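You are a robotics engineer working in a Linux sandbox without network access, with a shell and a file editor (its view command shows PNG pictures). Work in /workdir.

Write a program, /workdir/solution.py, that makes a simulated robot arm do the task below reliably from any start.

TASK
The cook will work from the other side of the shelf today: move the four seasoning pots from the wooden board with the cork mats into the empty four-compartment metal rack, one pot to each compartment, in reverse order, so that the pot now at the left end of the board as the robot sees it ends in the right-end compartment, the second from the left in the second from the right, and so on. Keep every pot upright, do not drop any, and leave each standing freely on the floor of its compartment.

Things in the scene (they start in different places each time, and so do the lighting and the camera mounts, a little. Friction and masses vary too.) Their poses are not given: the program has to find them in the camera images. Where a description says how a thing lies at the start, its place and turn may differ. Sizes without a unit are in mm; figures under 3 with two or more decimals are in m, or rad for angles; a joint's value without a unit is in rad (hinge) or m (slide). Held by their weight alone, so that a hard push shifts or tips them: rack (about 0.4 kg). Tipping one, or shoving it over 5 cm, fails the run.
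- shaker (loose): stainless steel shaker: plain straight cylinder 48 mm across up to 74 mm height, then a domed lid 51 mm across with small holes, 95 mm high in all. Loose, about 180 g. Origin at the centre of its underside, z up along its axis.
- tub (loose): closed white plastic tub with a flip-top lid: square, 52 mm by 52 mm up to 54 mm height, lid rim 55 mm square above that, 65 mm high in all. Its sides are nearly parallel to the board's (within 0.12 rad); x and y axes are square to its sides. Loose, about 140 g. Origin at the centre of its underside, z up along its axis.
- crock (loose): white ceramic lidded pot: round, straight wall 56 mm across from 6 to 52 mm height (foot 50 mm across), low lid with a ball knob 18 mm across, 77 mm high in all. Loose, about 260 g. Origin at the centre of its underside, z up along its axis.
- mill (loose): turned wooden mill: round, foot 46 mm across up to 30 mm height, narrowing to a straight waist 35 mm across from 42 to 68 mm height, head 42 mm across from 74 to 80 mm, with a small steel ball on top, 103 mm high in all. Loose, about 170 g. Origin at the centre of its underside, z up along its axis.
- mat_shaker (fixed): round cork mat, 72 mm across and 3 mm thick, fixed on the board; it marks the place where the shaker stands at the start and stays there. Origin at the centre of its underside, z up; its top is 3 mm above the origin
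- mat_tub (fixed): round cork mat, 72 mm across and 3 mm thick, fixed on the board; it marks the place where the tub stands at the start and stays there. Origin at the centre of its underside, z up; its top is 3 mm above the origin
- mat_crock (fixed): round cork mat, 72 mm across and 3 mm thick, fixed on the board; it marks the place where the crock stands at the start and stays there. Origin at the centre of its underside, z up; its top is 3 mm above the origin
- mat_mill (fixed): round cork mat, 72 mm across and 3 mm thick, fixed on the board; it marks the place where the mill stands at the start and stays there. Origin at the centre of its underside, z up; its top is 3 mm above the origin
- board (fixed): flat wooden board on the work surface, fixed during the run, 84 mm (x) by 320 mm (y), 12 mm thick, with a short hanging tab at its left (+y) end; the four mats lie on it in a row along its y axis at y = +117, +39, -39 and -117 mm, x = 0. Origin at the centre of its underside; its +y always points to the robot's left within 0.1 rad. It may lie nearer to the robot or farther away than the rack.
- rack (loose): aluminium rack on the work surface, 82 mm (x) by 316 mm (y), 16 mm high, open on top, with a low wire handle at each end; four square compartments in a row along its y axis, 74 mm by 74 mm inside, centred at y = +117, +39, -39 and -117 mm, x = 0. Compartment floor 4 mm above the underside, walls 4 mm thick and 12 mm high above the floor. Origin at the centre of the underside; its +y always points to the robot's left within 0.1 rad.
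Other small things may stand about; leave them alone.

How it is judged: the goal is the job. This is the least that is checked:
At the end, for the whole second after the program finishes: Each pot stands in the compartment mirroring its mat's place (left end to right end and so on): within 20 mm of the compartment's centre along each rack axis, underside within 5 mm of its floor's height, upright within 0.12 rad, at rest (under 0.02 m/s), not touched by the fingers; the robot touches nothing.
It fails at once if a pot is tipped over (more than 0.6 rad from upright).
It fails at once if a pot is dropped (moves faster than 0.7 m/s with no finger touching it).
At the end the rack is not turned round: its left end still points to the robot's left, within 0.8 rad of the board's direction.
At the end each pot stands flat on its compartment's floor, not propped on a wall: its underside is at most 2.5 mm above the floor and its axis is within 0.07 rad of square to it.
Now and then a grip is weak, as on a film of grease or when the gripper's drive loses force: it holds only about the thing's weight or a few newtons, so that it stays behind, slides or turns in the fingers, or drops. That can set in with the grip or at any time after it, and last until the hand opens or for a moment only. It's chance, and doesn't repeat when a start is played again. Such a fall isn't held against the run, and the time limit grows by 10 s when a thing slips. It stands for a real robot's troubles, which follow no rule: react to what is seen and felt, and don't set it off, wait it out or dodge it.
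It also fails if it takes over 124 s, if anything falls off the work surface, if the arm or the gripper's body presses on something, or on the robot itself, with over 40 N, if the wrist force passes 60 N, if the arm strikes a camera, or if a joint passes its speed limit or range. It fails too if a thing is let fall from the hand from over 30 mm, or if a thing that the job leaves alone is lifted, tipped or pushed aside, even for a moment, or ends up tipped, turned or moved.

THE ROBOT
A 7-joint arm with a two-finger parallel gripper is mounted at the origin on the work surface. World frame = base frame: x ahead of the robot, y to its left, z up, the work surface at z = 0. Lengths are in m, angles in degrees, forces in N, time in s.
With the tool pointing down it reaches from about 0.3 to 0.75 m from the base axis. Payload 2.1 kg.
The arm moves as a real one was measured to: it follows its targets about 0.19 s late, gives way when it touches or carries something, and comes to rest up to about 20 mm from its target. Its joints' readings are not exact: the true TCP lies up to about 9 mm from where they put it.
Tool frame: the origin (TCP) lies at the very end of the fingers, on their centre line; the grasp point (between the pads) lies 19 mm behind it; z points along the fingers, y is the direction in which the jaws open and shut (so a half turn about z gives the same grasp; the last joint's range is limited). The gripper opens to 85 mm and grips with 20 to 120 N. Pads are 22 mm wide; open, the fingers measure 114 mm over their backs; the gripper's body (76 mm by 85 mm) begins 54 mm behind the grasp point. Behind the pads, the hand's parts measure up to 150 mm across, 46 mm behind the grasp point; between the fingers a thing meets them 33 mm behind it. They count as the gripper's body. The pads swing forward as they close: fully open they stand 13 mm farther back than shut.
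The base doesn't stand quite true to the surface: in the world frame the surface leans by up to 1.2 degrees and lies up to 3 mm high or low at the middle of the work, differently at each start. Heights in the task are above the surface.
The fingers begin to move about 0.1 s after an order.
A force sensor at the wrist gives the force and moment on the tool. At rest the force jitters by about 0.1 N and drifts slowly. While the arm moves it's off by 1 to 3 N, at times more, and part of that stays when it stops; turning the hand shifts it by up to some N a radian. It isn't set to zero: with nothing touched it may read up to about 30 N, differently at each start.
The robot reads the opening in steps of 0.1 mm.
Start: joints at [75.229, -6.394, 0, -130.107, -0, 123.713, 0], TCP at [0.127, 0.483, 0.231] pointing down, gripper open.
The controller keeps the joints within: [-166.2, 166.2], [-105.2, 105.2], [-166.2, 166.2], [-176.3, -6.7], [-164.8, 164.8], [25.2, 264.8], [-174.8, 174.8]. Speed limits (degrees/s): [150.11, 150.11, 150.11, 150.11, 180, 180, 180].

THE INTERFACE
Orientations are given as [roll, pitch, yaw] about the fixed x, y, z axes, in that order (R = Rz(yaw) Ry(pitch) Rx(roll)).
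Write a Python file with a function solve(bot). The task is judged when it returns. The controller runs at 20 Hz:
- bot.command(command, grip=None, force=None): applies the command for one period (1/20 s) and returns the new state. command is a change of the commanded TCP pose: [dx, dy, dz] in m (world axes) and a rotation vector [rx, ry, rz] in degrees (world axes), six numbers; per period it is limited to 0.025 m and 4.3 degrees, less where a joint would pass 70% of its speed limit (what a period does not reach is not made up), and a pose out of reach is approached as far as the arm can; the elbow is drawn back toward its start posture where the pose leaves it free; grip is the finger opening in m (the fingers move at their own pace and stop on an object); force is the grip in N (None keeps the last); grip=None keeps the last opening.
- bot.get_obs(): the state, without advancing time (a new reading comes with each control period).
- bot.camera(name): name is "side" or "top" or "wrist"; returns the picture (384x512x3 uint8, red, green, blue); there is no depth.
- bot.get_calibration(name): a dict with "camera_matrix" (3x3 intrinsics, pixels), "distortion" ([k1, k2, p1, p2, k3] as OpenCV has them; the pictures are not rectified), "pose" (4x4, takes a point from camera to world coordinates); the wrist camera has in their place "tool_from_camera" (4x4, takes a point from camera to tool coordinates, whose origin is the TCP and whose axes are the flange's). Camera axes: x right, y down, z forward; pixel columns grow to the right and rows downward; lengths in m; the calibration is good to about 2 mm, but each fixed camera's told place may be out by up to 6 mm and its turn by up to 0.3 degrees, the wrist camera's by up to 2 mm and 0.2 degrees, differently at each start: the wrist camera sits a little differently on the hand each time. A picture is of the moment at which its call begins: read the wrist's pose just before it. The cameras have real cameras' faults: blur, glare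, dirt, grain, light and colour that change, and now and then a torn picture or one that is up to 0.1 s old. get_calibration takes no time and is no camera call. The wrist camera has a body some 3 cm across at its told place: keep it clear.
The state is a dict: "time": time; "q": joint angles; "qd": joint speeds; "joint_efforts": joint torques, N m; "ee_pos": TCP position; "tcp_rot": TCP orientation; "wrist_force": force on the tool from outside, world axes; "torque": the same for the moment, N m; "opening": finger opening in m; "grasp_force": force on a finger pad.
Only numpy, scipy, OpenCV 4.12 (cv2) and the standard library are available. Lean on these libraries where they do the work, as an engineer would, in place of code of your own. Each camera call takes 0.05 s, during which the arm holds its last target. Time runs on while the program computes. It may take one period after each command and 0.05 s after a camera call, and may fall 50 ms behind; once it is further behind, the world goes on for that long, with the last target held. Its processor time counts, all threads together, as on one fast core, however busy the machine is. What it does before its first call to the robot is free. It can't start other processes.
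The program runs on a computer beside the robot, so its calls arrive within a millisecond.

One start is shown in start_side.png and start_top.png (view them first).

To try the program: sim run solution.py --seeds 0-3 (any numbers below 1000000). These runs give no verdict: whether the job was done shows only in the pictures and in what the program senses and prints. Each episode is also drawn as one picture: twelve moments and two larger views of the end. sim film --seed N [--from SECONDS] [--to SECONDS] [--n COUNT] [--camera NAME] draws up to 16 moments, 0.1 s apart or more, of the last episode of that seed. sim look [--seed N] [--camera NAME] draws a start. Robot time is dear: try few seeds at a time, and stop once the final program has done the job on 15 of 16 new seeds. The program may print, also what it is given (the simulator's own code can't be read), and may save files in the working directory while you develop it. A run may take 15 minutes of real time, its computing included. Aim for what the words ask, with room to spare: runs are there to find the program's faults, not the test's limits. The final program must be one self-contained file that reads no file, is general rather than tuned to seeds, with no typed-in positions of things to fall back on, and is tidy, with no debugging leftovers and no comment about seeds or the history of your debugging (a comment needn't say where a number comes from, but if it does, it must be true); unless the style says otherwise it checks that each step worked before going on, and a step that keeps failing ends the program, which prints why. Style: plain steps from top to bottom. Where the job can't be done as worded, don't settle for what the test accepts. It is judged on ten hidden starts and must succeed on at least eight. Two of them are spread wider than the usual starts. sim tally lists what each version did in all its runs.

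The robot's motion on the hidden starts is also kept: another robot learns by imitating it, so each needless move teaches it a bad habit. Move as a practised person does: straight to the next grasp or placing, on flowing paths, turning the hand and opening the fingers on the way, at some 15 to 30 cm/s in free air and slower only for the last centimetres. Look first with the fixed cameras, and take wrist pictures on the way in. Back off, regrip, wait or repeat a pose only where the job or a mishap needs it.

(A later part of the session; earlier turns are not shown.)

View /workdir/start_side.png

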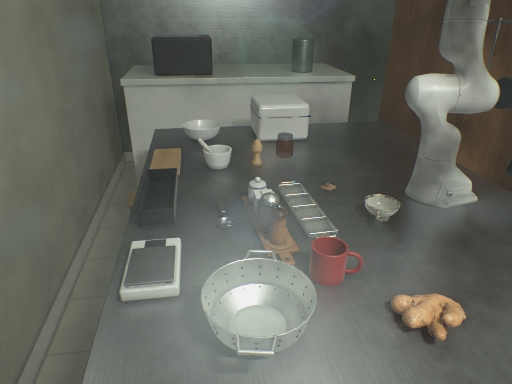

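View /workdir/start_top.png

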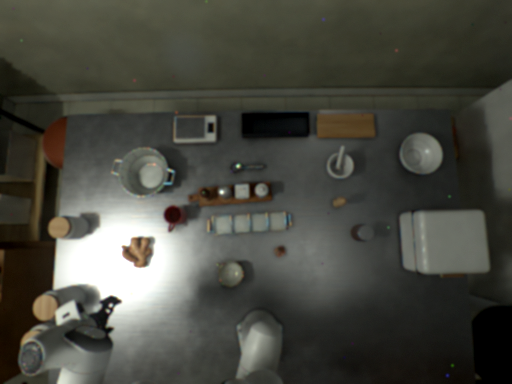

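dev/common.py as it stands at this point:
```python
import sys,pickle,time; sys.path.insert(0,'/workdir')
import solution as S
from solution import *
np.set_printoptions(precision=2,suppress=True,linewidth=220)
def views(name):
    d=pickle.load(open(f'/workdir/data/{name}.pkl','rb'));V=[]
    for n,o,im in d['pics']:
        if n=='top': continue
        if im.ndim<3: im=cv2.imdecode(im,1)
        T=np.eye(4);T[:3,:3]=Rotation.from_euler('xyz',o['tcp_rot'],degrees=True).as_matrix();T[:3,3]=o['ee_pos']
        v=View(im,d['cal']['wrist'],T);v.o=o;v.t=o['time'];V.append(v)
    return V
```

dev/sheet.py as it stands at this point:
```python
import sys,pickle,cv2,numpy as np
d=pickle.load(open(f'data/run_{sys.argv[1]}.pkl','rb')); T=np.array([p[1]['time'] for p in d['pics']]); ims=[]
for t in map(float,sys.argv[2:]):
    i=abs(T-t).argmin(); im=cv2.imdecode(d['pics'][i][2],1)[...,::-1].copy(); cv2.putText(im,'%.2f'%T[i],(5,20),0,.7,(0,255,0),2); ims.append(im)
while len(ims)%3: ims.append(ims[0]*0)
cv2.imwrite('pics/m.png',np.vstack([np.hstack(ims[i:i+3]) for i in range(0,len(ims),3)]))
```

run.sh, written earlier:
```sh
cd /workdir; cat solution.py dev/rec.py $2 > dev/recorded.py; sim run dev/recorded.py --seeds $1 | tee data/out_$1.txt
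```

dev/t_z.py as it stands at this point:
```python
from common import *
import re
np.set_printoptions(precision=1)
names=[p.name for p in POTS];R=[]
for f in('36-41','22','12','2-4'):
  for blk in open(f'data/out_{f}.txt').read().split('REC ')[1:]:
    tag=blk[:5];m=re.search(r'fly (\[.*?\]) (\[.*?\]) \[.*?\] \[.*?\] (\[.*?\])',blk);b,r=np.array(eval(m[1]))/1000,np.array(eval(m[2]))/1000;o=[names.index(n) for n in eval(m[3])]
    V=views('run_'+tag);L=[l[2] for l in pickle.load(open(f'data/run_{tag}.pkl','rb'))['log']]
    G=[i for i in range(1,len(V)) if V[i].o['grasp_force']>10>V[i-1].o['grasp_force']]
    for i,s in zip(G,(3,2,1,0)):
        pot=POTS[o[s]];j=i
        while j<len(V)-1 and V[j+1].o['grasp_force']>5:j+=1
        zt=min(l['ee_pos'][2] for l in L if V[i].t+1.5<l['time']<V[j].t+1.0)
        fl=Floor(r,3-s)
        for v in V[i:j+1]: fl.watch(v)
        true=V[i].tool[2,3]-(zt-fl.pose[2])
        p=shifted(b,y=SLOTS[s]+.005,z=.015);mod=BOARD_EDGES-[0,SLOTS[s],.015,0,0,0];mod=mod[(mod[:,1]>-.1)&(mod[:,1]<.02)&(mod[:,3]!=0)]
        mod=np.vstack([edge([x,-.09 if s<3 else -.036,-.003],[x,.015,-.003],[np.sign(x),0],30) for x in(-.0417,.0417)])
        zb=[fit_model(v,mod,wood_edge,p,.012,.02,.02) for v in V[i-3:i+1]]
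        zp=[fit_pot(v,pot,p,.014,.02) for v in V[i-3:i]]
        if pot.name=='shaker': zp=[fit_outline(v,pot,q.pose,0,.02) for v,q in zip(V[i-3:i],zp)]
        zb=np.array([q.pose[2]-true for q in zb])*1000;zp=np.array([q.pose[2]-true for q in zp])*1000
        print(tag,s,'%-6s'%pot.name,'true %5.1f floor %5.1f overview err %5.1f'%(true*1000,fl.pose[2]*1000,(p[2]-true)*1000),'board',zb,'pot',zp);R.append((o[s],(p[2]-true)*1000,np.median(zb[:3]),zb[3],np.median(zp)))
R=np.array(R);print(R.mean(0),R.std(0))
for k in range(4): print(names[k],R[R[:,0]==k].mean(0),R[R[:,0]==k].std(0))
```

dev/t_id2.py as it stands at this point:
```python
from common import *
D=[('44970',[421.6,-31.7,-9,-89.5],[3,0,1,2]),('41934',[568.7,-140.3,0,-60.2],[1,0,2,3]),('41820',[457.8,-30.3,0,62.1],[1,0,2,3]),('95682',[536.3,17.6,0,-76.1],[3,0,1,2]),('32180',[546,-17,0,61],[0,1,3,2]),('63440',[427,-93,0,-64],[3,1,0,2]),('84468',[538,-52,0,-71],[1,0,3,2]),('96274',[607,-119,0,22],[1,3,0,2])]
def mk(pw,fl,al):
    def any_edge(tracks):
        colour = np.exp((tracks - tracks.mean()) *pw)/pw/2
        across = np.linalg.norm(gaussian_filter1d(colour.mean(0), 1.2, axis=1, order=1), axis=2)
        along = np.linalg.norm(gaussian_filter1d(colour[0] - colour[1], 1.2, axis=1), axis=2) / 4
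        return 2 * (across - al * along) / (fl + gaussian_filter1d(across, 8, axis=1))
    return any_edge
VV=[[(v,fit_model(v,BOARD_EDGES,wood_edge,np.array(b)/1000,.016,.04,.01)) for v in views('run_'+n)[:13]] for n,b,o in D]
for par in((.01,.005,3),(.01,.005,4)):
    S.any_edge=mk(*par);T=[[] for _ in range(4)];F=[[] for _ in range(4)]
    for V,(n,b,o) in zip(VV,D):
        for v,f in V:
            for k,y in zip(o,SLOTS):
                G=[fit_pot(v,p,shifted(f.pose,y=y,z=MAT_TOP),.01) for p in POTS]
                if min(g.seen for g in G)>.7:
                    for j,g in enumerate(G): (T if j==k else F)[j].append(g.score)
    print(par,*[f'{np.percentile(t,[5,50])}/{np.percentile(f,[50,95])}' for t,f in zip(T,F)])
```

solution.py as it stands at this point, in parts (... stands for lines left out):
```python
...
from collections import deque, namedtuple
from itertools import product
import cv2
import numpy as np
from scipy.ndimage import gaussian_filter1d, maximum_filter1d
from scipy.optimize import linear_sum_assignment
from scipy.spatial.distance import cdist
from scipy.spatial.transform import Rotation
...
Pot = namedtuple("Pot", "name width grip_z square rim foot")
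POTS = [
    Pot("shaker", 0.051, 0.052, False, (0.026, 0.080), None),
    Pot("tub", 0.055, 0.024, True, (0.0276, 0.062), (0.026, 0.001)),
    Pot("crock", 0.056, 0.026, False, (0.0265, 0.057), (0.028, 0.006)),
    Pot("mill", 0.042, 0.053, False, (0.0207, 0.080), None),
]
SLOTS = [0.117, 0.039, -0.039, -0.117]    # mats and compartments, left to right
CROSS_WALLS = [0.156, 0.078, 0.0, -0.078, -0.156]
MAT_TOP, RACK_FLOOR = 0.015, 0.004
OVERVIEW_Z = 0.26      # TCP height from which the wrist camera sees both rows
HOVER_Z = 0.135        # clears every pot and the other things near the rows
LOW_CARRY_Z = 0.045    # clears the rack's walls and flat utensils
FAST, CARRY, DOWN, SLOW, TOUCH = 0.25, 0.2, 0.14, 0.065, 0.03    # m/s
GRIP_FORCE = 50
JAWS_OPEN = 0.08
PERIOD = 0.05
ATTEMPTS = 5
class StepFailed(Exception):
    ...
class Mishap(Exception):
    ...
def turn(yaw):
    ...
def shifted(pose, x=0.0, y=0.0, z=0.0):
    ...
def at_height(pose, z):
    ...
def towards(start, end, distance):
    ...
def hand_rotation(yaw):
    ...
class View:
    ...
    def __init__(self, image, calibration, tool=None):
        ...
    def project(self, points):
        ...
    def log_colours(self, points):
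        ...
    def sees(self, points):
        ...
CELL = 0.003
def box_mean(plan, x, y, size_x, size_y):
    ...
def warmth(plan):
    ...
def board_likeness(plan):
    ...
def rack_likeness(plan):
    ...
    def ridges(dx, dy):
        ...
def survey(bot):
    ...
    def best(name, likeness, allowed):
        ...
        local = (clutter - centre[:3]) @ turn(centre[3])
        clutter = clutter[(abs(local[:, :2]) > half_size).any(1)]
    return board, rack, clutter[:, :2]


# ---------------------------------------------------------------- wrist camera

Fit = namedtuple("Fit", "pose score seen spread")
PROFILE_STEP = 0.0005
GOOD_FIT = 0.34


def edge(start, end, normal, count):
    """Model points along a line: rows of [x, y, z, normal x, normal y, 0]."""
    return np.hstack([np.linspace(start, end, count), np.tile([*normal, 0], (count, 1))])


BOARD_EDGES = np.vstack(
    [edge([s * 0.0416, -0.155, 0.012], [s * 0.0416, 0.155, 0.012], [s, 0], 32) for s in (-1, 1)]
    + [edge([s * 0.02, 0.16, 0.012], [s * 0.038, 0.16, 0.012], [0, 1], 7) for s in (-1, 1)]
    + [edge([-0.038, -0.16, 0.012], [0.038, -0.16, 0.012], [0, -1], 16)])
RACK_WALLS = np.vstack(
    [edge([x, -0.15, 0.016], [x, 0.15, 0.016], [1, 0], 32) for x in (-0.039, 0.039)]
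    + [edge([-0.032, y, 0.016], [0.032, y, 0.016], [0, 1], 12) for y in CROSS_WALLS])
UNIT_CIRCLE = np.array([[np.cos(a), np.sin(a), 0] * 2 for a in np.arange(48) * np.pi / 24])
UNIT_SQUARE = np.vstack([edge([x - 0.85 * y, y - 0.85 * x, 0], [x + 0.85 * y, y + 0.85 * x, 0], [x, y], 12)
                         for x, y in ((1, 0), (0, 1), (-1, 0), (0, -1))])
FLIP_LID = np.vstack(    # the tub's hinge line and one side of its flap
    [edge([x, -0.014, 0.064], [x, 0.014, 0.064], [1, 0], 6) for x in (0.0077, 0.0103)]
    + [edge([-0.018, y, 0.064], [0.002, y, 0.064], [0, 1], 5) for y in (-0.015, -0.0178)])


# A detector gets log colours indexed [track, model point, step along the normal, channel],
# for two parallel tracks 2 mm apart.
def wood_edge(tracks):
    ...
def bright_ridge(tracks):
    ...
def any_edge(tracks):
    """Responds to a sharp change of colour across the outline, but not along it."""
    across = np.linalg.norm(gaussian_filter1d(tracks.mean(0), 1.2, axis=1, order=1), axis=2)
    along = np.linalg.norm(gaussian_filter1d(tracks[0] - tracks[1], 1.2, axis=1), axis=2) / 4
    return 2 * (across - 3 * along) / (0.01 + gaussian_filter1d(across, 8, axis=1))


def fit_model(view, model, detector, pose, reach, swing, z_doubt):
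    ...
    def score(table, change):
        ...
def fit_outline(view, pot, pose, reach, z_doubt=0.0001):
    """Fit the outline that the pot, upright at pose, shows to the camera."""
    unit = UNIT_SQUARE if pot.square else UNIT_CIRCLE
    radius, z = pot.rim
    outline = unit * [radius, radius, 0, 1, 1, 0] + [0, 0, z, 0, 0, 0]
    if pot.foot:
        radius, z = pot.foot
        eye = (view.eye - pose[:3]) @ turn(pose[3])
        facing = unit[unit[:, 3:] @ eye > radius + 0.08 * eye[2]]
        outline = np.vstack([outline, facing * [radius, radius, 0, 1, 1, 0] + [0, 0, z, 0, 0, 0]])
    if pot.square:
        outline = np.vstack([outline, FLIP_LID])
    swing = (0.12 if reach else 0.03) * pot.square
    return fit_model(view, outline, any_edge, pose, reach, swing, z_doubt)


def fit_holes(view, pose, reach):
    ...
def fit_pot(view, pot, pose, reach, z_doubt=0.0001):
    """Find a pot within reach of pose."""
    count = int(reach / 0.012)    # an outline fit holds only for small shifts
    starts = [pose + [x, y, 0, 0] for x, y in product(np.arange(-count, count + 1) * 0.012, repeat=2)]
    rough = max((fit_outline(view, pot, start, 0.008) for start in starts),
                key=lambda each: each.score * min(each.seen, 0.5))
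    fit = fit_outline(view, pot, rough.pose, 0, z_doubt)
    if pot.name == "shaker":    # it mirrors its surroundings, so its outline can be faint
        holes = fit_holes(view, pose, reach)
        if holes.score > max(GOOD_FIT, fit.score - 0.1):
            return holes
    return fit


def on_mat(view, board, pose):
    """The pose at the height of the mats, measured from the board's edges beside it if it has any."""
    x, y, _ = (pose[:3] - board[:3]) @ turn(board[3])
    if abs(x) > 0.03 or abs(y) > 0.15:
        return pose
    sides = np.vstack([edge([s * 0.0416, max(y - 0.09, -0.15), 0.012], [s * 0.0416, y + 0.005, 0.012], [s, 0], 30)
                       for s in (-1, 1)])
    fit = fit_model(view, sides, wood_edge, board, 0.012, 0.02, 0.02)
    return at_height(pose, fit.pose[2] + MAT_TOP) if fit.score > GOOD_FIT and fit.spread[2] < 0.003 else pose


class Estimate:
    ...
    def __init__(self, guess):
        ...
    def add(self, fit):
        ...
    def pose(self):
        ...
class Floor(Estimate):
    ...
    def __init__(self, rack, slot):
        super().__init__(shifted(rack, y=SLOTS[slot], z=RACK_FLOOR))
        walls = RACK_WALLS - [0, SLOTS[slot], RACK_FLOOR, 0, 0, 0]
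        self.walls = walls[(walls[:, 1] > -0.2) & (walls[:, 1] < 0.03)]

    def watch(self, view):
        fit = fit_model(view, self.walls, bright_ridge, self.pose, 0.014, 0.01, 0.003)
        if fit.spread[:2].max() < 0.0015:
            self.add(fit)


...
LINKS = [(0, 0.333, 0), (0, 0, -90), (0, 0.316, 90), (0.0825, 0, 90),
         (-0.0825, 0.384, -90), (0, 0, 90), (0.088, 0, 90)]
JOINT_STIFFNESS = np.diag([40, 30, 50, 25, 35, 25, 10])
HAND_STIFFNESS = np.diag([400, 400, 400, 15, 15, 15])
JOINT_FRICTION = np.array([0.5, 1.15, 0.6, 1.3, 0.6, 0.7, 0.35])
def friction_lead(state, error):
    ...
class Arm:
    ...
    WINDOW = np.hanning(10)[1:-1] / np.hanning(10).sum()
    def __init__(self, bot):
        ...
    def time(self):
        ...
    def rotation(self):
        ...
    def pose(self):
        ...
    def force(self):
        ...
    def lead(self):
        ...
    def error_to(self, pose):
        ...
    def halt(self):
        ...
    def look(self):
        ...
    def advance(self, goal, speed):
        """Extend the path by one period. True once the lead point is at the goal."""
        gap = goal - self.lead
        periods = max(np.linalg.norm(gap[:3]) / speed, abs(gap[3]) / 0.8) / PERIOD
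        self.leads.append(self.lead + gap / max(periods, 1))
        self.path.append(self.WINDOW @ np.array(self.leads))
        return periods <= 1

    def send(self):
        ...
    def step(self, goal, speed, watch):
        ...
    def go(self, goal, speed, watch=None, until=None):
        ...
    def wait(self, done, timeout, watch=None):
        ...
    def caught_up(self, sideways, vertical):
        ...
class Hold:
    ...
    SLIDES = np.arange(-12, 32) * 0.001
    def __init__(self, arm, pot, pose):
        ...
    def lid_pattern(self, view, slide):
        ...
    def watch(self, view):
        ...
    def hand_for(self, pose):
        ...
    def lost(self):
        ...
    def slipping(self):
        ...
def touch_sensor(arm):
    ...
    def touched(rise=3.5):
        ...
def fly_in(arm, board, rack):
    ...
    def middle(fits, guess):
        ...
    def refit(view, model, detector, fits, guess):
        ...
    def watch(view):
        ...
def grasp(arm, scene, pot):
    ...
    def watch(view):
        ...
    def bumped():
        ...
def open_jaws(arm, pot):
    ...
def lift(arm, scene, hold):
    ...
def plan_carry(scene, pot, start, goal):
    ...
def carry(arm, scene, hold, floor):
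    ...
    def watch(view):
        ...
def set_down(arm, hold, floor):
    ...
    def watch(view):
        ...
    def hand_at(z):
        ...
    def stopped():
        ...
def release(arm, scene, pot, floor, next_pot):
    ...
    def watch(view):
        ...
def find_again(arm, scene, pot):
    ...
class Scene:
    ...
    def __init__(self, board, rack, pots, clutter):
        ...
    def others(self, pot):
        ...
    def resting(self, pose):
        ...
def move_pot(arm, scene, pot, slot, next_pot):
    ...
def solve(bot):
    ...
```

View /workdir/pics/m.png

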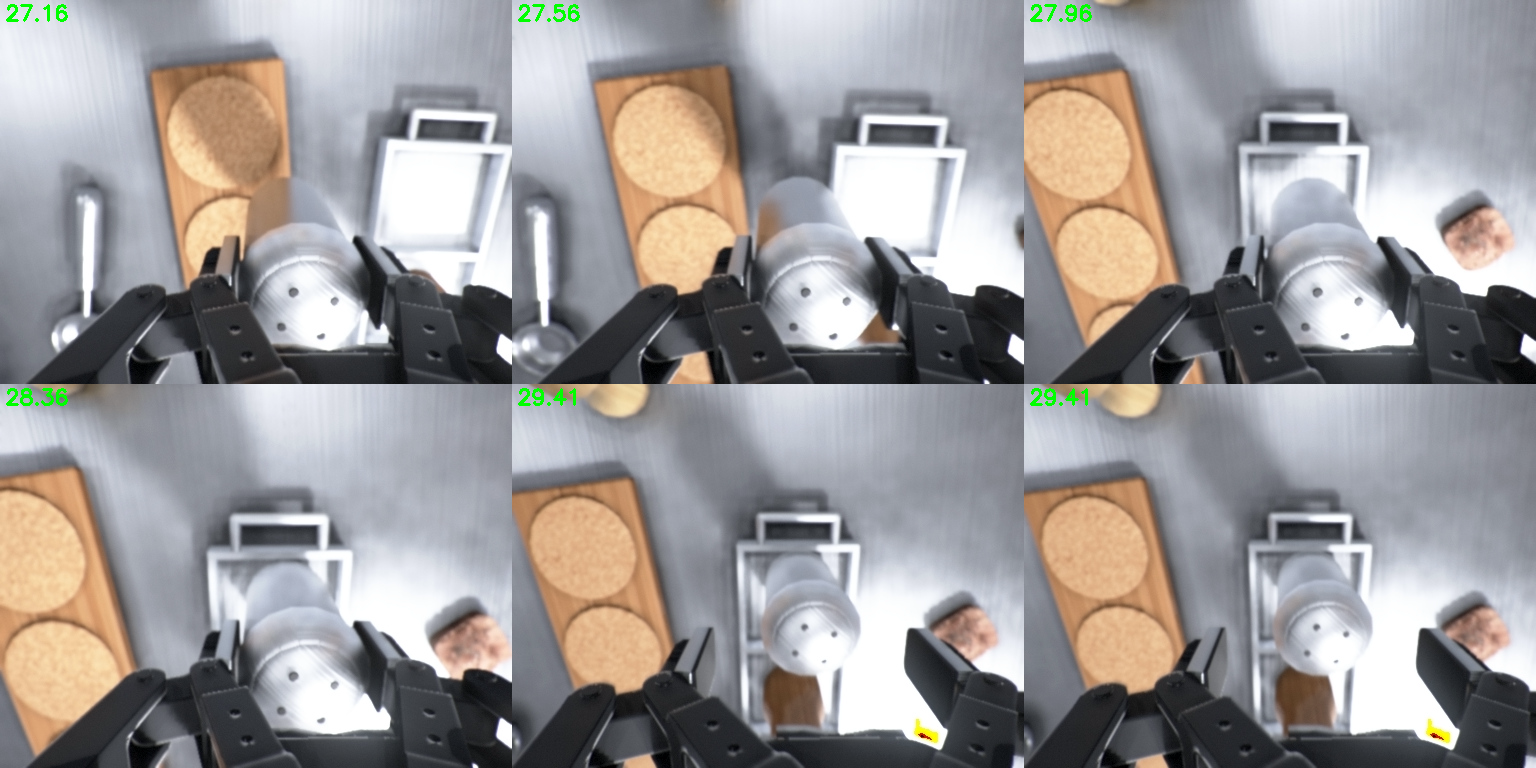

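```bash
cd /workdir; python3 - <<'E'
s=open('solution.py').read()
def rep(a,b):
    global s
    assert a in s,a
    s=s.replace(a,b)
rep('''[0, 1], 12) for y in CROSS_WALLS])''','''[0, 1], 12) for y in CROSS_WALLS]
    + [edge([-0.02, y, 0.015], [0.02, y, 0.015], [0, 1], 10) for y in (-0.176, 0.176)])    # handles''')
rep('''        super().__init__(shifted(rack, y=SLOTS[slot], z=RACK_FLOOR))
''','''        self.expected = shifted(rack, y=SLOTS[slot], z=RACK_FLOOR)
        super().__init__(self.expected)
''')
rep('''self.pose, 0.014, 0.01, 0.003)
        if fit.spread[:2].max() < 0.0015:''','''self.expected, 0.012, 0.02, 0.005)
        if fit.spread[:2].max() < 0.0015 and abs(fit.pose - self.expected)[:2].max() < 0.016:''')
open('solution.py','w').write(s)
E
cat > dev/t_f.py <<'E'
from common import *
import re
for f in('36-41','22','12','2-4'):
  for blk in open(f'data/out_{f}.txt').read().split('REC ')[1:]:
    tag=blk[:5];r=np.array(eval(re.search(r'fly (\[.*?\]) (\[.*?\])',blk)[2]))/1000;V=views('run_'+tag);out=[]
    for s,i in enumerate([i for i in range(1,len(V)) if V[i].o['grasp_force']>10>V[i-1].o['grasp_force']]):
        fl=Floor(r,s)
        while i<len(V) and V[i].o['grasp_force']>5: fl.watch(V[i]);i+=1
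        out.append('%s n%d ptp%.1f'%(np.round((fl.pose-fl.expected)*1000).astype(int),fl.count,np.ptp(fl.recent,0)[:3].max()*1000));r=shifted(fl.pose,y=-SLOTS[s],z=-.004)
    print(tag,*out)
E
OMP_NUM_THREADS=1 python3 dev/t_f.py; sed -n '/^class Hold/,$p' solution.py
```

```text
64021 [ 2  2 -2  1] n7 ptp2.1 [-2  0  0 -2] n7 ptp1.1 [-2  0  0  2] n9 ptp1.1 [-1  1 -3  9] n10 ptp3.1
23335 [ 1  6 -3  9] n8 ptp0.6 [-2  0  1  5] n6 ptp1.0 [-2  0  2 -4] n6 ptp0.4 [-2  0  2 -4] n4 ptp0.5
23620 [ 3  1 -4 -6] n8 ptp1.5 [-1  0  0 -1] n8 ptp0.4 [-2  0  2  2] n7 ptp0.5 [-2  0  1 12] n7 ptp4.7
46708 [ 1  7 -3 -2] n7 ptp0.6 [-2  0  1  8] n10 ptp2.8 [-1  0 -2 -4] n7 ptp0.7 [-2  0  2  5] n8 ptp0.4
14353 [ 0  5 -1  6] n7 ptp0.4 [-2  0  1  5] n10 ptp0.4 [-2  0  1 -5] n8 ptp0.7 [ -2   0   1 -14] n9 ptp0.6
39636 [ 1  2 -3 -6] n7 ptp1.0 [-1  0  3 -5] n12 ptp0.6 [-2  0  1  2] n9 ptp0.2 [-1 -1  3  1] n9 ptp0.4
53881 [-1  6 -1  2] n10 ptp0.6 [-2  0  1  5] n8 ptp0.3 [-2  0  1  0] n8 ptp0.3 [ -2  -1   0 -16] n8 ptp0.3
41934 [ 3  5  3 -2] n10 ptp0.7 [-1  1 -1  2] n9 ptp0.8 [ 0  0  2 -1] n12 ptp0.7 [ 0  0 -1 13] n6 ptp1.4
84468 [ 3  4 -1  0] n5 ptp1.7 [-1 -1  0  0] n5 ptp1.1 [-1  0 -1 -1] n5 ptp4.3 [-2  1 -2 -1] n6 ptp7.3
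96274 [ 2  7 -1  2] n5 ptp0.8 [-1 -1  0 -6] n6 ptp1.7 [-1 -1 -1 -4] n4 ptp2.1 [-1  1  0 12] n3 ptp3.5
95682 [ 1  3 -1 -3] n4 ptp1.6 [-1 -1  0  1] n11 ptp1.5 [-2  0  1  4] n9 ptp0.5 [-2  0  0 -4] n7 ptp0.7
class Hold:
    """A gripped pot: where it sits in the hand, and how far it has slid since the grip."""

    SLIDES = np.arange(-12, 32) * 0.001

    def __init__(self, arm, pot, pose):
        self.arm, self.pot, self.start = arm, pot, pose
        self.ahead, _, self.below = arm.rotation.inv().apply(pose[:3] - arm.pose[:3])
        self.slide = 0.0
        self.last_felt = arm.time
        x, y = np.mgrid[-pot.rim[0] - 0.003:0.004:0.0006, -0.014:0.014:0.0006]
        self.lid = np.dstack([x + self.ahead, y, 0 * x + self.below - pot.rim[1]])    # in tool axes
        self.first_look = None

    def lid_pattern(self, view, slide):
        points = (self.lid + [0, 0, slide]) @ view.tool[:3, :3].T + view.tool[:3, 3]
        grey = view.log_colours(points).mean(2)
        detail = (cv2.GaussianBlur(grey, (0, 0), 0.9) - cv2.GaussianBlur(grey, (0, 0), 2.5)).clip(-0.06, 0.06)
        return detail / (np.linalg.norm(detail) + 1e-6)

    def watch(self, view):
        """Measure the slide as the drop at which the lid looks as it did at the grip."""
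        if self.first_look is None:
            self.first_look = self.lid_pattern(view, 0)
        match = [np.sum(self.lid_pattern(view, slide) * self.first_look) for slide in self.SLIDES]
        if max(match) > 0.45:
            self.slide = self.SLIDES[np.argmax(match)]

    def hand_for(self, pose):
        """The hand's pose that puts the pot at the given one."""
        return shifted(pose, y=-self.ahead, z=self.below + self.slide)

    def lost(self):
        """The fingers have closed past the pot, feel nothing, or it is seen to leave the pads."""
        if self.arm.state["grasp_force"] > 0.3:
            self.last_felt = self.arm.time
        return (self.arm.state["opening"] < self.pot.width - 0.008 or self.arm.time - self.last_felt > 0.12
                or self.slide > self.pot.rim[1] - self.below)

    def slipping(self):
        return self.lost() or self.slide > 0.0035 or self.arm.state["grasp_force"] < 0.55 * GRIP_FORCE


def touch_sensor(arm):
    """A test for a rise of the upward force on the hand over its recent level."""
    recent = deque([arm.force[2]], maxlen=14)

    def touched(rise=3.5):
        recent.append(arm.force[2])
        return recent[-1] > np.median(recent) + rise

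    return touched


# ---------------------------------------------------------------- steps

def fly_in(arm, board, rack):
    """Pass over both rows towards the right-end pot, refining them and naming the pots."""
    board_fits, rack_fits = [], []
    likeness = np.zeros((len(SLOTS), len(POTS)))
    rack_shifts, rack_support = (0, -0.078, 0.078), np.zeros(3)

    def middle(fits, guess):
        return np.median([fit.pose for fit in fits[-5:]], 0) if fits else guess

    def refit(view, model, detector, fits, guess):
        start, reach = (guess, 0.036) if len(fits) < 3 else (middle(fits, guess), 0.016)
        return fit_model(view, model, detector, start, reach, 0.04, 0.01)

    def watch(view):
        fit = refit(view, RACK_WALLS, bright_ridge, rack_fits, rack)
        if fit.score > GOOD_FIT and fit.seen > 0.35:
            rack_fits.append(fit)
            for i, y in enumerate(rack_shifts):    # a faint rack can be mistaken by one compartment
                other = fit_model(view, RACK_WALLS, bright_ridge, shifted(fit.pose, y=y), 0, 0, 0.001)
                rack_support[i] += (other.score - fit.score / 2) * other.seen
        fit = refit(view, BOARD_EDGES, wood_edge, board_fits, board)
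        if fit.score > 0.25 and fit.seen > 0.35 and fit.spread[1] < 0.002:
            board_fits.append(fit)
        if board_fits:
            for slot, y in enumerate(SLOTS):
                fits = [fit_pot(view, pot, shifted(board_fits[-1].pose, y=y, z=MAT_TOP), 0.01) for pot in POTS]
                if min(each.seen for each in fits) > 0.7:
                    likeness[slot] += [each.score for each in fits]

    overview = at_height(0.65 * board + 0.35 * rack, OVERVIEW_Z)
    overview[1] = min(overview[1], board[1])
    arm.go(towards(overview, arm.pose, 0.13 + board[1] - overview[1]), FAST)
    arm.go(overview, CARRY, watch)
    arm.go(lambda: at_height(shifted(middle(board_fits, board), y=SLOTS[-1]), HOVER_Z + 0.01), CARRY, watch)
    if not board_fits:
        raise StepFailed("the wrist camera does not find the board")
    if (likeness.max(1) == 0).sum() > 1:
        raise StepFailed("the wrist camera saw too little to tell the pots apart")
    pots = [POTS[i] for i in linear_sum_assignment(likeness, maximize=True)[1]]
    rack_shift = rack_shifts[np.argmax(rack_support * [1.05, 1, 1])]
    offset = middle(board_fits, board) - board
    return board + offset, shifted(middle(rack_fits, rack + offset), y=rack_shift), pots


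def grasp(arm, scene, pot):
    """Come down on the pot, guided by pictures, and grip it."""
    target = Estimate(scene.poses[pot])

    def watch(view):
        fit = fit_pot(view, pot, on_mat(view, scene.board, target.pose), 0.014, 0.002)
        if fit.seen > 0.7:
            target.add(fit)

    arm.go(lambda: at_height(target.pose, scene.surface + HOVER_Z), FAST, watch)
    free = arm.force

    def bumped():
        return np.linalg.norm(arm.force - free) > 10

    clear = arm.go(lambda: shifted(target.pose, z=pot.grip_z + 0.025), DOWN, watch, bumped)
    if not target.count:
        raise Mishap("it is not seen where it should stand")
    clear = clear and arm.go(lambda: shifted(target.pose, z=pot.grip_z), SLOW, watch, bumped)
    arm.wait(lambda: bumped() or arm.caught_up(0.0025, 0.004), 1.5)
    if not clear or bumped() or not arm.caught_up(0.006, 0.008):
        raise Mishap("the hand did not get down round it")
    scene.poses[pot] = target.pose

    for _ in range(3):
        arm.jaws = 0.0
        firm = arm.wait(lambda: arm.state["grasp_force"] > 0.75 * GRIP_FORCE, 0.8)
        if firm and abs(arm.state["opening"] - pot.width) < 0.008:
            return Hold(arm, pot, target.pose)
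        if arm.state["opening"] < pot.width - 0.008:
            break
        print(f"{pot.name}: the grip is weak, gripping again")
        open_jaws(arm, pot)
    raise Mishap("the fingers did not close firmly on it")


def open_jaws(arm, pot):
    arm.jaws = JAWS_OPEN
    if not arm.wait(lambda: arm.state["opening"] > pot.width + 0.008, 2):
        raise StepFailed("the fingers do not open")


def lift(arm, scene, hold):
    """Raise the pot and see that it comes along; put it back if it does not."""
    gripped_at = arm.pose
    height = max(scene.surface + LOW_CARRY_Z, hold.start[2] + 0.03)
    arm.go(shifted(arm.lead, z=0.006), SLOW)
    hold.watch(arm.look())    # the lagging hand is still at rest
    if arm.go(at_height(arm.lead, height + hold.below), SLOW, until=hold.slipping):
        arm.wait(lambda: arm.pose[2] > gripped_at[2] + 0.008 or hold.slipping(), 1.5)
    hold.watch(arm.look())
    if hold.slipping():
        arm.halt()
        touched = touch_sensor(arm)
        arm.go(lambda: shifted(gripped_at, z=hold.slide), SLOW, hold.watch, hold.lost)
        arm.wait(lambda: arm.pose[2] < gripped_at[2] + hold.slide + 0.002 or touched() or hold.lost(), 1, hold.watch)
        open_jaws(arm, hold.pot)
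        raise Mishap("it slipped as it was lifted")


def plan_carry(scene, pot, start, goal):
    """The shortest low way round the other things, or else the way over them.

    Returns the pot's poses at the way's corners and its height on arrival.
    """
    low, high = scene.surface + LOW_CARRY_Z, scene.surface + HOVER_Z
    across = np.sign(scene.rack[0] - scene.board[0])
    keep_out = [(scene.others(pot), [0.1, 0.068]), (scene.clutter, [0.08, 0.05])]
    routes = []
    for leave, enter in product((0, 0.07, 0.09, 0.11), repeat=2):
        corners = np.array([start, shifted(start, x=across * leave), shifted(goal, x=-across * enter), goal])
        track = np.linspace(corners[:-1, :2], corners[1:, :2], 20).reshape(-1, 2)
        gaps = np.hstack([cdist(track / room, things / room, "minkowski", p=4) for things, room in keep_out])
        needed = np.clip(gaps[[0, -1]].min(0) - 0.07, 0.85, 1)    # a thing may stand close to either end
        if (gaps > needed).all():
            lengths = np.linalg.norm(np.diff(corners[:, :2], axis=0), axis=1).cumsum() + 1e-6
            corners[1:, 3] = start[3] + (goal[3] - start[3]) * lengths / lengths[-1]
            corners[:, 2] = low
            routes.append((lengths[-1], corners[1:3][[leave > 0, enter > 0]]))
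    if routes:
        return min(routes, key=lambda route: route[0])[1], low
    return [at_height(start, high)], high


def carry(arm, scene, hold, floor):
    """Take the pot to just above its compartment's walls."""
    def watch(view):
        hold.watch(view)
        floor.watch(view)

    corners, height = plan_carry(scene, hold.pot, hold.start, floor.pose)
    held = (all(arm.go(hold.hand_for(corner), CARRY, watch, hold.lost) for corner in corners)
            and arm.go(lambda: hold.hand_for(at_height(floor.pose, height)), CARRY, watch, hold.lost))
    if held and height > floor.pose[2] + 0.07:
        held = arm.go(lambda: hold.hand_for(shifted(floor.pose, z=0.045)), CARRY, watch, hold.lost)
    held = held and arm.go(lambda: hold.hand_for(shifted(floor.pose, z=0.016)), SLOW, watch, hold.lost)
    arm.wait(lambda: hold.lost() or arm.caught_up(0.008, 1), 1.5, watch)
    if not held or hold.lost():
        raise Mishap("it fell from the fingers")


def set_down(arm, hold, floor):
    """Lower the pot until it is felt to stand; if it meets a wall's top, try beside that."""
    def watch(view):
        hold.watch(view)
        floor.watch(view)

    def hand_at(z):
        return hold.hand_for(shifted(floor.pose, y=aside, z=z))

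    def stopped():
        near_floor = arm.pose[2] < hand_at(0.003)[2]    # a weak grip passes on little force
        return touched(1.7 if near_floor else 3.5) or hold.lost()

    heights = []
    for aside in (0, 0.009, -0.009, 0.018, -0.018, 0):
        if heights:
            print(f"{hold.pot.name}: it stopped above the compartment's floor, shifting it")
            arm.go(shifted(arm.pose, z=0.012), SLOW)
            arm.go(at_height(hand_at(0), arm.lead[2]), SLOW)
            arm.wait(lambda: arm.caught_up(0.003, 0.003), 1, watch)
        touched = touch_sensor(arm)
        if (arm.go(lambda: hand_at(0.007), SLOW, watch, stopped)
                and arm.go(lambda: hand_at(-0.025), TOUCH, watch, stopped)):
            raise StepFailed(f"the compartment's floor was not felt under the {hold.pot.name}")
        if hold.lost():
            raise Mishap("it fell from the fingers")
        if arm.pose[2] > hand_at(0.007)[2]:
            hold.watch(arm.look())    # it may only have slid
        heights.append(arm.pose[2] - hand_at(0)[2])
        if heights[-1] < max(0.007, max(heights) - 0.009):    # where expected, or well below a wall's top
            return
    raise StepFailed(f"the {hold.pot.name} does not go down to its compartment's floor")


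def release(arm, scene, pot, floor, next_pot):
    """Let go, rise and set off for the next pot, checking that this one stays in place."""
    placed = Estimate(floor)

    def watch(view):
        fit = fit_pot(view, pot, floor, 0.014)
        if fit.seen > 0.7 and abs(fit.pose - floor)[:2].max() < 0.015:
            placed.add(fit)

    open_jaws(arm, pot)
    above = at_height(arm.lead, scene.surface + HOVER_Z)
    arm.go(shifted(arm.lead, z=0.02), DOWN)
    arm.go(above, CARRY)
    if next_pot:
        arm.go(towards(above, at_height(scene.poses[next_pot], above[2]), 0.1), CARRY, watch)
    else:
        arm.wait(lambda: arm.caught_up(0.006, 0.004), 1.5, watch)
    if not placed.count:
        arm.go(above, CARRY)
        if not arm.wait(lambda: placed.count, 1.5, watch):
            raise Mishap("it is not seen in its compartment")
    scene.poses[pot] = placed.pose


def find_again(arm, scene, pot):
    """After a mishap: open the hand, rise and search for the pot below it."""
    arm.jaws = JAWS_OPEN
    arm.halt()
    near = at_height(arm.lead, max(scene.surface + HOVER_Z + 0.01, arm.lead[2]))
    arm.go(near, CARRY)
    arm.wait(lambda: arm.caught_up(0.004, 0.004), 1.5)
    for reach in (0.03, 0.09):
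        view = arm.look()
        span = np.arange(-reach + 0.015, reach, 0.03)
        yaws = (0, -0.22, 0.22) if pot.square else (0,)
        starts = [scene.resting(near + [x, y, 0, yaw]) for x, y, yaw in product(span, span, yaws)]
        fits = [fit_pot(view, pot, start, 0.016, 0.003) for start in starts]
        fits = [fit for fit in fits if fit.score > 0.44 and fit.seen > 0.7
                and cdist([fit.pose[:2]], scene.others(pot)).min() > 0.04]
        if fits:
            best = max(fits, key=lambda fit: fit.score)
            scene.poses[pot] = fit_pot(view, pot, scene.resting(best.pose), 0.006, 0.003).pose
            return
    raise StepFailed(f"the {pot.name} is not seen standing anywhere near the hand")


class Scene:
    """What is known of the things on the work surface."""

    def __init__(self, board, rack, pots, clutter):
        self.board, self.rack, self.clutter = board, rack, clutter
        self.surface = max(board[2], rack[2])
        self.poses = {pot: shifted(board, y=y, z=MAT_TOP) for pot, y in zip(pots, SLOTS)}

    def others(self, pot):
        return np.array([pose[:2] for other, pose in self.poses.items() if other != pot])

    def resting(self, pose):
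        """The pose at the height of whatever lies below it."""
        for row, top in ((self.board, MAT_TOP), (self.rack, RACK_FLOOR)):
            if (abs((pose[:3] - row[:3]) @ turn(row[3]))[:2] < [0.042, 0.16]).all():
                return at_height(pose, row[2] + top)
        return at_height(pose, (self.board[2] + self.rack[2]) / 2)


def move_pot(arm, scene, pot, slot, next_pot):
    floor = Floor(scene.rack, slot)
    for _ in range(ATTEMPTS):
        try:
            hold = grasp(arm, scene, pot)
            lift(arm, scene, hold)
            carry(arm, scene, hold, floor)
            set_down(arm, hold, floor)
            scene.rack = shifted(floor.pose, y=-SLOTS[slot], z=-RACK_FLOOR)
            release(arm, scene, pot, floor.pose, next_pot)
            return
        except Mishap as mishap:
            print(f"{pot.name}: {mishap}")
            find_again(arm, scene, pot)
    raise StepFailed(f"the {pot.name} could not be moved in {ATTEMPTS} attempts")


def solve(bot):
    try:
        rough_board, rough_rack, clutter = survey(bot)
        arm = Arm(bot)
        board, rack, pots = fly_in(arm, rough_board, rough_rack)
        scene = Scene(board, rack, pots, clutter + (board - rough_board)[:2])
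        # Taking the pots from the right keeps the wrist camera's side of both rows clear.
        queue = pots[::-1] + [None]
        for slot in range(len(SLOTS)):
            move_pot(arm, scene, queue[slot], slot, queue[slot + 1])
        print("All four pots stand in the rack in reverse order.")
    except StepFailed as failure:
        print(f"Stopped: {failure}.")
```

```bash
cd /workdir; python3 - <<'E'
s=open('solution.py').read()
def rep(a,b):
    global s
    assert a in s,a
    s=s.replace(a,b)
rep("The fingers have closed past the pot, feel nothing, or it is seen to leave the pads.","The fingers have closed past the pot or no longer feel it.")
rep('''        return (self.arm.state["opening"] < self.pot.width - 0.008 or self.arm.time - self.last_felt > 0.12
                or self.slide > self.pot.rim[1] - self.below)''','''        return self.arm.state["opening"] < self.pot.width - 0.008 or self.arm.time - self.last_felt > 0.12''')
rep('''        if max(match) > 0.45:
''','''        if max(match) > max(0.45, np.interp(self.slide, self.SLIDES, match) + 0.1):
''')
rep('''        gap = goal - self.lead
''','''        gap = goal - self.lead
        speed = min(speed, np.interp(np.hypot(*self.lead[:2]), [0.71, 0.78], [FAST, 0.11]))    # spares the elbow
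''')
a=s.index('class Scene');b=s.index('def move_pot');sc=s[a:b];s=s[:a]+s[b:]
a=s.index('def plan_carry');b=s.index('def carry(');pc=s[a:b];s=s[:a]+s[b:]
a=s.index('def open_jaws');b=s.index('def lift(');oj=s[a:b];s=s[:a]+s[b:]
H='# ---------------------------------------------------------------- '
rep(H+'steps',oj+H+'scene\n\n'+sc+pc+H+'steps')
rep('''def move_pot(arm, scene, pot, slot, next_pot):
''','''def move_pot(arm, scene, pot, slot, next_pot):
    """Put one pot into the given compartment, starting over after a mishap."""
''')
rep('''        arm.wait(lambda: arm.pose[2] < gripped_at[2] + hold.slide + 0.002 or touched() or hold.lost(), 1, hold.watch)''','''        arm.wait(lambda: arm.pose[2] < gripped_at[2] + hold.slide + 0.002 or touched() or hold.lost(),
                 1, hold.watch)''')
rep("The pose at the height of the mats, measured from the board's edges beside it if it has any.","If the pose is on the board, set its height to the mats', measured from the edges beside it.")
rep('''Fit = namedtuple(''','''# score: mean edge strength, 0 to 1. seen: share of the model in view. spread: the pose's uncertainty.
Fit = namedtuple(''')
rep('''    keep_out = [(scene.others(pot), [0.1, 0.068]), (scene.clutter, [0.08, 0.05])]''','''    keep_out = [(scene.others(pot), [0.1, 0.068]), (scene.clutter, [0.08, 0.05])]    # room along x and y''')
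rep('''    if not arm.wait(lambda: arm.state["opening"] > pot.width + 0.008, 2):''','''    if not arm.wait(lambda: arm.state["opening"] > pot.width + 0.008, 2):''')
open('solution.py','w').write(s)
E
sed -i 's/^_PLAN=.*/_PLAN={1:0.75,3:1.55,5:2.3}/' dev/inj.py; cat >> dev/inj.py <<'E'
_hi=Hold.__init__
def _h(s,*a):
    _hi(s,*a)
    if _I['n']==6: print('  INJECT offset'); s.ahead+=0.017
Hold.__init__=_h
E
sh dev/run.sh 38 dev/inj.py | cut -c1-170
```

```text
seed 38: ran (34.54 s, 1.09 s of it while the program computed)
  peaks (forces smoothed over 0.04 s; joint_speed as a share of its limit): {'wrist_N': 8.44, 'joint_speed': 0.38}
  printed:
    REC 23620
     id [[0.31, 1.0, 0.36, 0.34], [0.58, 0.36, 0.54, 1.0], [1.0, 0.22, 0.25, 0.36], [0.77, 0.23, 1.0, 0.4]] [4.1 2.4 3.4 2.1] fits 9 7 [1.5 1.  1.1]
     fly [427.3, -80.8, -0.3, 21.7] [701.4, -103.1, 5.4, 6.9] [-3.5, -18.7, -0.3, -8.3] [2.4, -2.1, 5.4, 6.9] ['tub', 'mill', 'shaker', 'crock']
     grasp 6.09 crock err [-0.8, -0.0, -0.2, -3.5, 1.7, -3.6] moved [-5.2, 4.7, 1.4, 0.0] ptp [0.5, 1.1, 0.5] sc [69, 72, 74, 76, 72]
      INJECT 6.89
      MISHAP in carry 7.09 [429.4, -193.1, 73.3, 21.9]
    crock: it fell from the fingers
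       found 8.19 [419.6, -193.8, 15.1, 21.0]
     grasp 9.84 crock err [0.4, 0.8, 2.4, 2.3, -3.3, 1.6] moved [0.0, 1.3, 0.9, 0.0] ptp [0.2, 1.4, 0.9] sc [68, 73, 72, 75, 75]
       down 13.59 err [-2.2, 1.2, 1.0, 2.5, 5.0, 0.1] slide 0.0 moved [3.1, 0.9, -4.2, -1.0] ptp [0.1, 0.9, 0.6] sc [72, 64, 56, 60, 60, 64, 58, 60]
       left [-1.1, -1.3] [54, 56, 56]
     grasp 17.29 shaker err [-1.0, 0.9, -0.9, 2.3, -2.1, -7.5] moved [-6.0, 6.0, 1.3, 0.0] ptp [0.5, 2.0, 1.3] sc [74, 76, 83, 83]
      INJECT 18.84
      MISHAP in carry 19.09 [545.4, -101.2, 105.1, 7.7]
    shaker: it fell from the fingers
       found 20.14 [527.9, -99.6, 0.4, 13.3]
     grasp 22.54 shaker err [-0.7, 1.2, 1.0, 0.5, -0.3, -4.5] moved [0.5, 2.8, 0.0, 0.0] ptp [0.5, 1.5, 0.0] sc [82, 81, 80, 82, 83, 83]
       down 25.54 err [0.3, 2.9, 0.1, 3.4, 0.1, 6.8] slide 0.0 moved [-1.1, -0.4, 1.0, -0.5] ptp [0.1, 0.7, 0.5] sc [72, 76, 76, 78, 76, 74, 62, 69, 69, 68, 67]
       left [0.0, 2.5] [80, 82, 82]
     grasp 29.19 mill err [-0.7, 2.0, -0.5, 3.0, -0.2, -4.8] moved [-3.0, 12.3, 0.1, 0.0] ptp [10.2, 1.2, 1.5] sc [51, 39, 36]
      INJECT 31.49
      MISHAP in carry 31.74 [673.0, -143.5, 106.0, 8.1]
    mill: it fell from the fingers
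    Stopped: the mill is not seen standing anywhere near the hand.
seed 38 drawn, picture: /workdir/pics/film_25_38.png
1 run
```

```bash
cd /workdir; python3 dev/sheet.py 23620 27.7 28.0 28.2 28.4 29.3 34
```

View /workdir/pics/m.png

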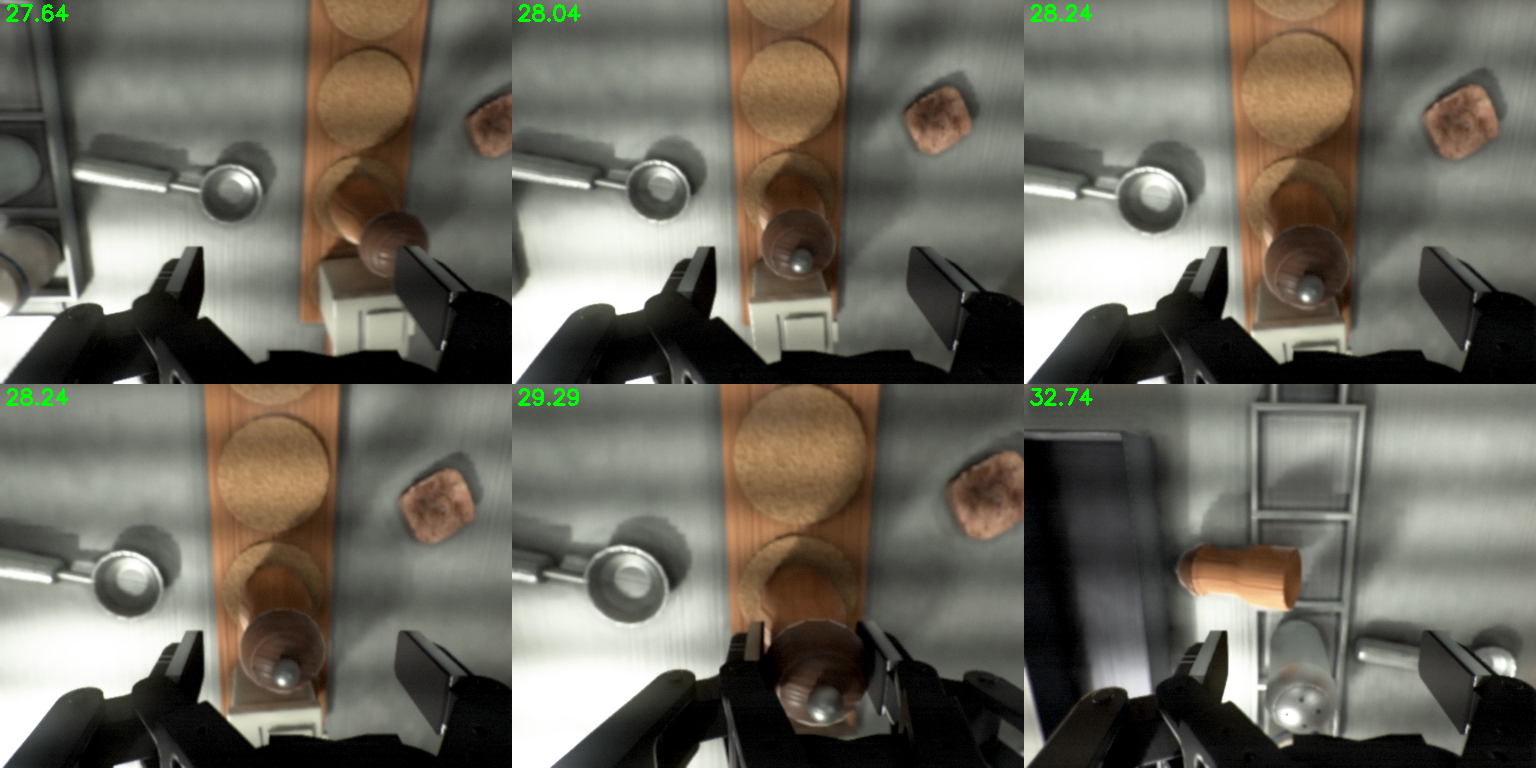

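```bash
cd /workdir; cat > dev/t_m.py <<'E'
from common import *
import re
T=[[] for _ in POTS];Jm=[[] for _ in POTS];E=[[] for _ in POTS];names=[p.name for p in POTS]
for f in('36-41','22','12','2-4'):
  for blk in open(f'data/out_{f}.txt').read().split('REC ')[1:]:
    tag=blk[:5];m=re.search(r'fly (\[.*?\]) (\[.*?\]) \[.*?\] \[.*?\] (\[.*?\])',blk);b=np.array(eval(m[1]))/1000;o=[names.index(n) for n in eval(m[3])];V=views('run_'+tag)
    G=[i for i in range(1,len(V)) if V[i].o['grasp_force']>10>V[i-1].o['grasp_force']]
    if tag=='23620': G=G[::2]
    for i,s in zip(G,(3,2,1,0)):
        k=o[s];p=shifted(b,y=SLOTS[s]+.005,z=.015);F=[fit_pot(v,POTS[k],on_mat(v,b,p),.014,.002) for v in V[i-4:i]];F=[q for q in F if q.seen>.7]
        T[k]+=[q.score for q in F];P=np.array([q.pose[:2] for q in F]);Jm[k]+=list(abs(P-np.median(P,0)).max(1)*1000)
        if s<3: E[k].append(fit_pot(V[i-2],POTS[k],shifted(p,y=-.078),.014,.002).score)
for k in range(4): print(names[k],np.percentile(T[k],[0,10,50]),'jumps',np.sort(Jm[k])[-4:],'empty',np.sort(E[k])[-3:])
E
export OMP_NUM_THREADS=1; python3 dev/t_m.py; python3 - <<'E'
s=open('solution.py').read()
s=s.replace('''    swing = (0.12 if''','''    if pot.name == "mill":
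        outline = np.vstack([outline, MILL_BALL])
    swing = (0.12 if''').replace('''FLIP_LID = np''','''MILL_BALL = UNIT_CIRCLE[::3] * [0.0065, 0.0065, 0, 1, 1, 0] + [0, 0, 0.097, 0, 0, 0]
FLIP_LID = np''')
open('solution.py','w').write(s)
E
python3 dev/t_m.py | tail -1; cp solution.py /tmp/a.py
sed -i 's|    return 2 \* (across - 3 \* along) / (0.01 + gaussian_filter1d(across, 8, axis=1))|    return 2 * maximum_filter1d(across - 3 * along, 3, axis=1) / (0.01 + gaussian_filter1d(across, 8, axis=1))|' solution.py; python3 dev/t_m.py
```

```text
shaker [0.42 0.69 0.8 ] jumps [ 2.5   2.5   2.75 15.25] empty [0.39 0.42 0.55]
tub [0.55 0.64 0.69] jumps [1.44 1.45 1.51 4.66] empty [0.31 0.33 0.37]
crock [0.63 0.66 0.72] jumps [1.04 1.13 1.15 1.52] empty [0.71 0.73 0.74]
mill [0.35 0.46 0.54] jumps [ 1.2   1.59  1.67 10.36] empty [0.28 0.31 0.33]
mill [0.16 0.37 0.44] jumps [1.61 4.39 5.94 9.49] empty [0.23 0.24 0.26]
shaker [0.44 0.69 0.8 ] jumps [ 2.5   2.5   2.75 15.25] empty [0.53 0.54 0.79]
tub [0.64 0.69 0.73] jumps [1.46 1.52 1.73 4.27] empty [0.35 0.36 0.39]
crock [0.69 0.72 0.76] jumps [1.17 1.18 1.38 1.5 ] empty [0.74 0.76 0.78]
mill [0.4  0.47 0.51] jumps [ 1.47  1.7   1.74 11.02] empty [0.28 0.32 0.33]
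```

```bash
cd /workdir; export OMP_NUM_THREADS=1; python3 - <<'E'
s=open('solution.py').read()
def rep(a,b):
    global s
    assert a in s,a
    s=s.replace(a,b)
rep('''    if pot.name == "mill":
        outline = np.vstack([outline, MILL_BALL])
''','')
s=s[:s.index('MILL_BALL')]+s[s.index('FLIP_LID = np'):]
rep('''    rough = max((fit_outline(view, pot, start, 0.008) for start in starts),
                key=lambda each: each.score * min(each.seen, 0.5))
    fit = fit_outline(view, pot, rough.pose, 0, z_doubt)
''','''    rough = sorted((fit_outline(view, pot, start, 0.008) for start in starts), key=merit)
    fit = max((fit_outline(view, pot, each.pose, 0, z_doubt) for each in rough[-3:]), key=merit)
''')
rep('''within reach of pose."""
    count''','''within reach of pose."""
    def merit(fit):
        return fit.score * min(fit.seen, 0.5)

    count''')
rep('''def on_mat(''','''def looks_brown(view, pot, pose):
    """Whether the lid's place is brown: an empty mat has much the same outline as a round lid."""
    radius, z = pot.rim
    lid = view.log_colours(UNIT_CIRCLE[None, :, :3] * 0.6 * radius + pose[:3] + [0, 0, z])[0]
    red, _, blue = np.median(lid, 0) - np.log(8 + np.median(view.image[:240:8, ::8], (0, 1)))
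    return red - blue > 0.28


def on_mat(''')
rep('''fit.seen > 0.7
                and cdist''','''fit.seen > 0.7
                and (pot.name == "mill" or not looks_brown(view, pot, fit.pose))
                and cdist''')
open('solution.py','w').write(s)
E
python3 dev/t_m.py; sed -i 's/S.any_edge=mk(\*par);//; s/^for par in.*/for par in(0,):/' dev/t_id2.py; python3 dev/t_id2.py; grep -n "maximum_filter1d(across" solution.py
```

```text
shaker [0.44 0.69 0.8 ] jumps [ 2.5   2.5   2.75 15.25] empty [0.54 0.55 0.79]
tub [0.66 0.69 0.73] jumps [1.32 1.38 1.65 4.19] empty [0.36 0.38 0.41]
crock [0.7  0.72 0.76] jumps [1.2  1.25 1.25 1.46] empty [0.76 0.77 0.78]
mill [0.47 0.56 0.63] jumps [3.69 3.69 4.05 7.4 ] empty [0.37 0.39 0.41]
0 [0.49 0.7 ]/[0.31 0.66] [0.5  0.68]/[0.26 0.34] [0.66 0.75]/[0.25 0.53] [0.52 0.61]/[0.33 0.49]
230:    return 2 * maximum_filter1d(across - 3 * along, 3, axis=1) / (0.01 + gaussian_filter1d(across, 8, axis=1))
```

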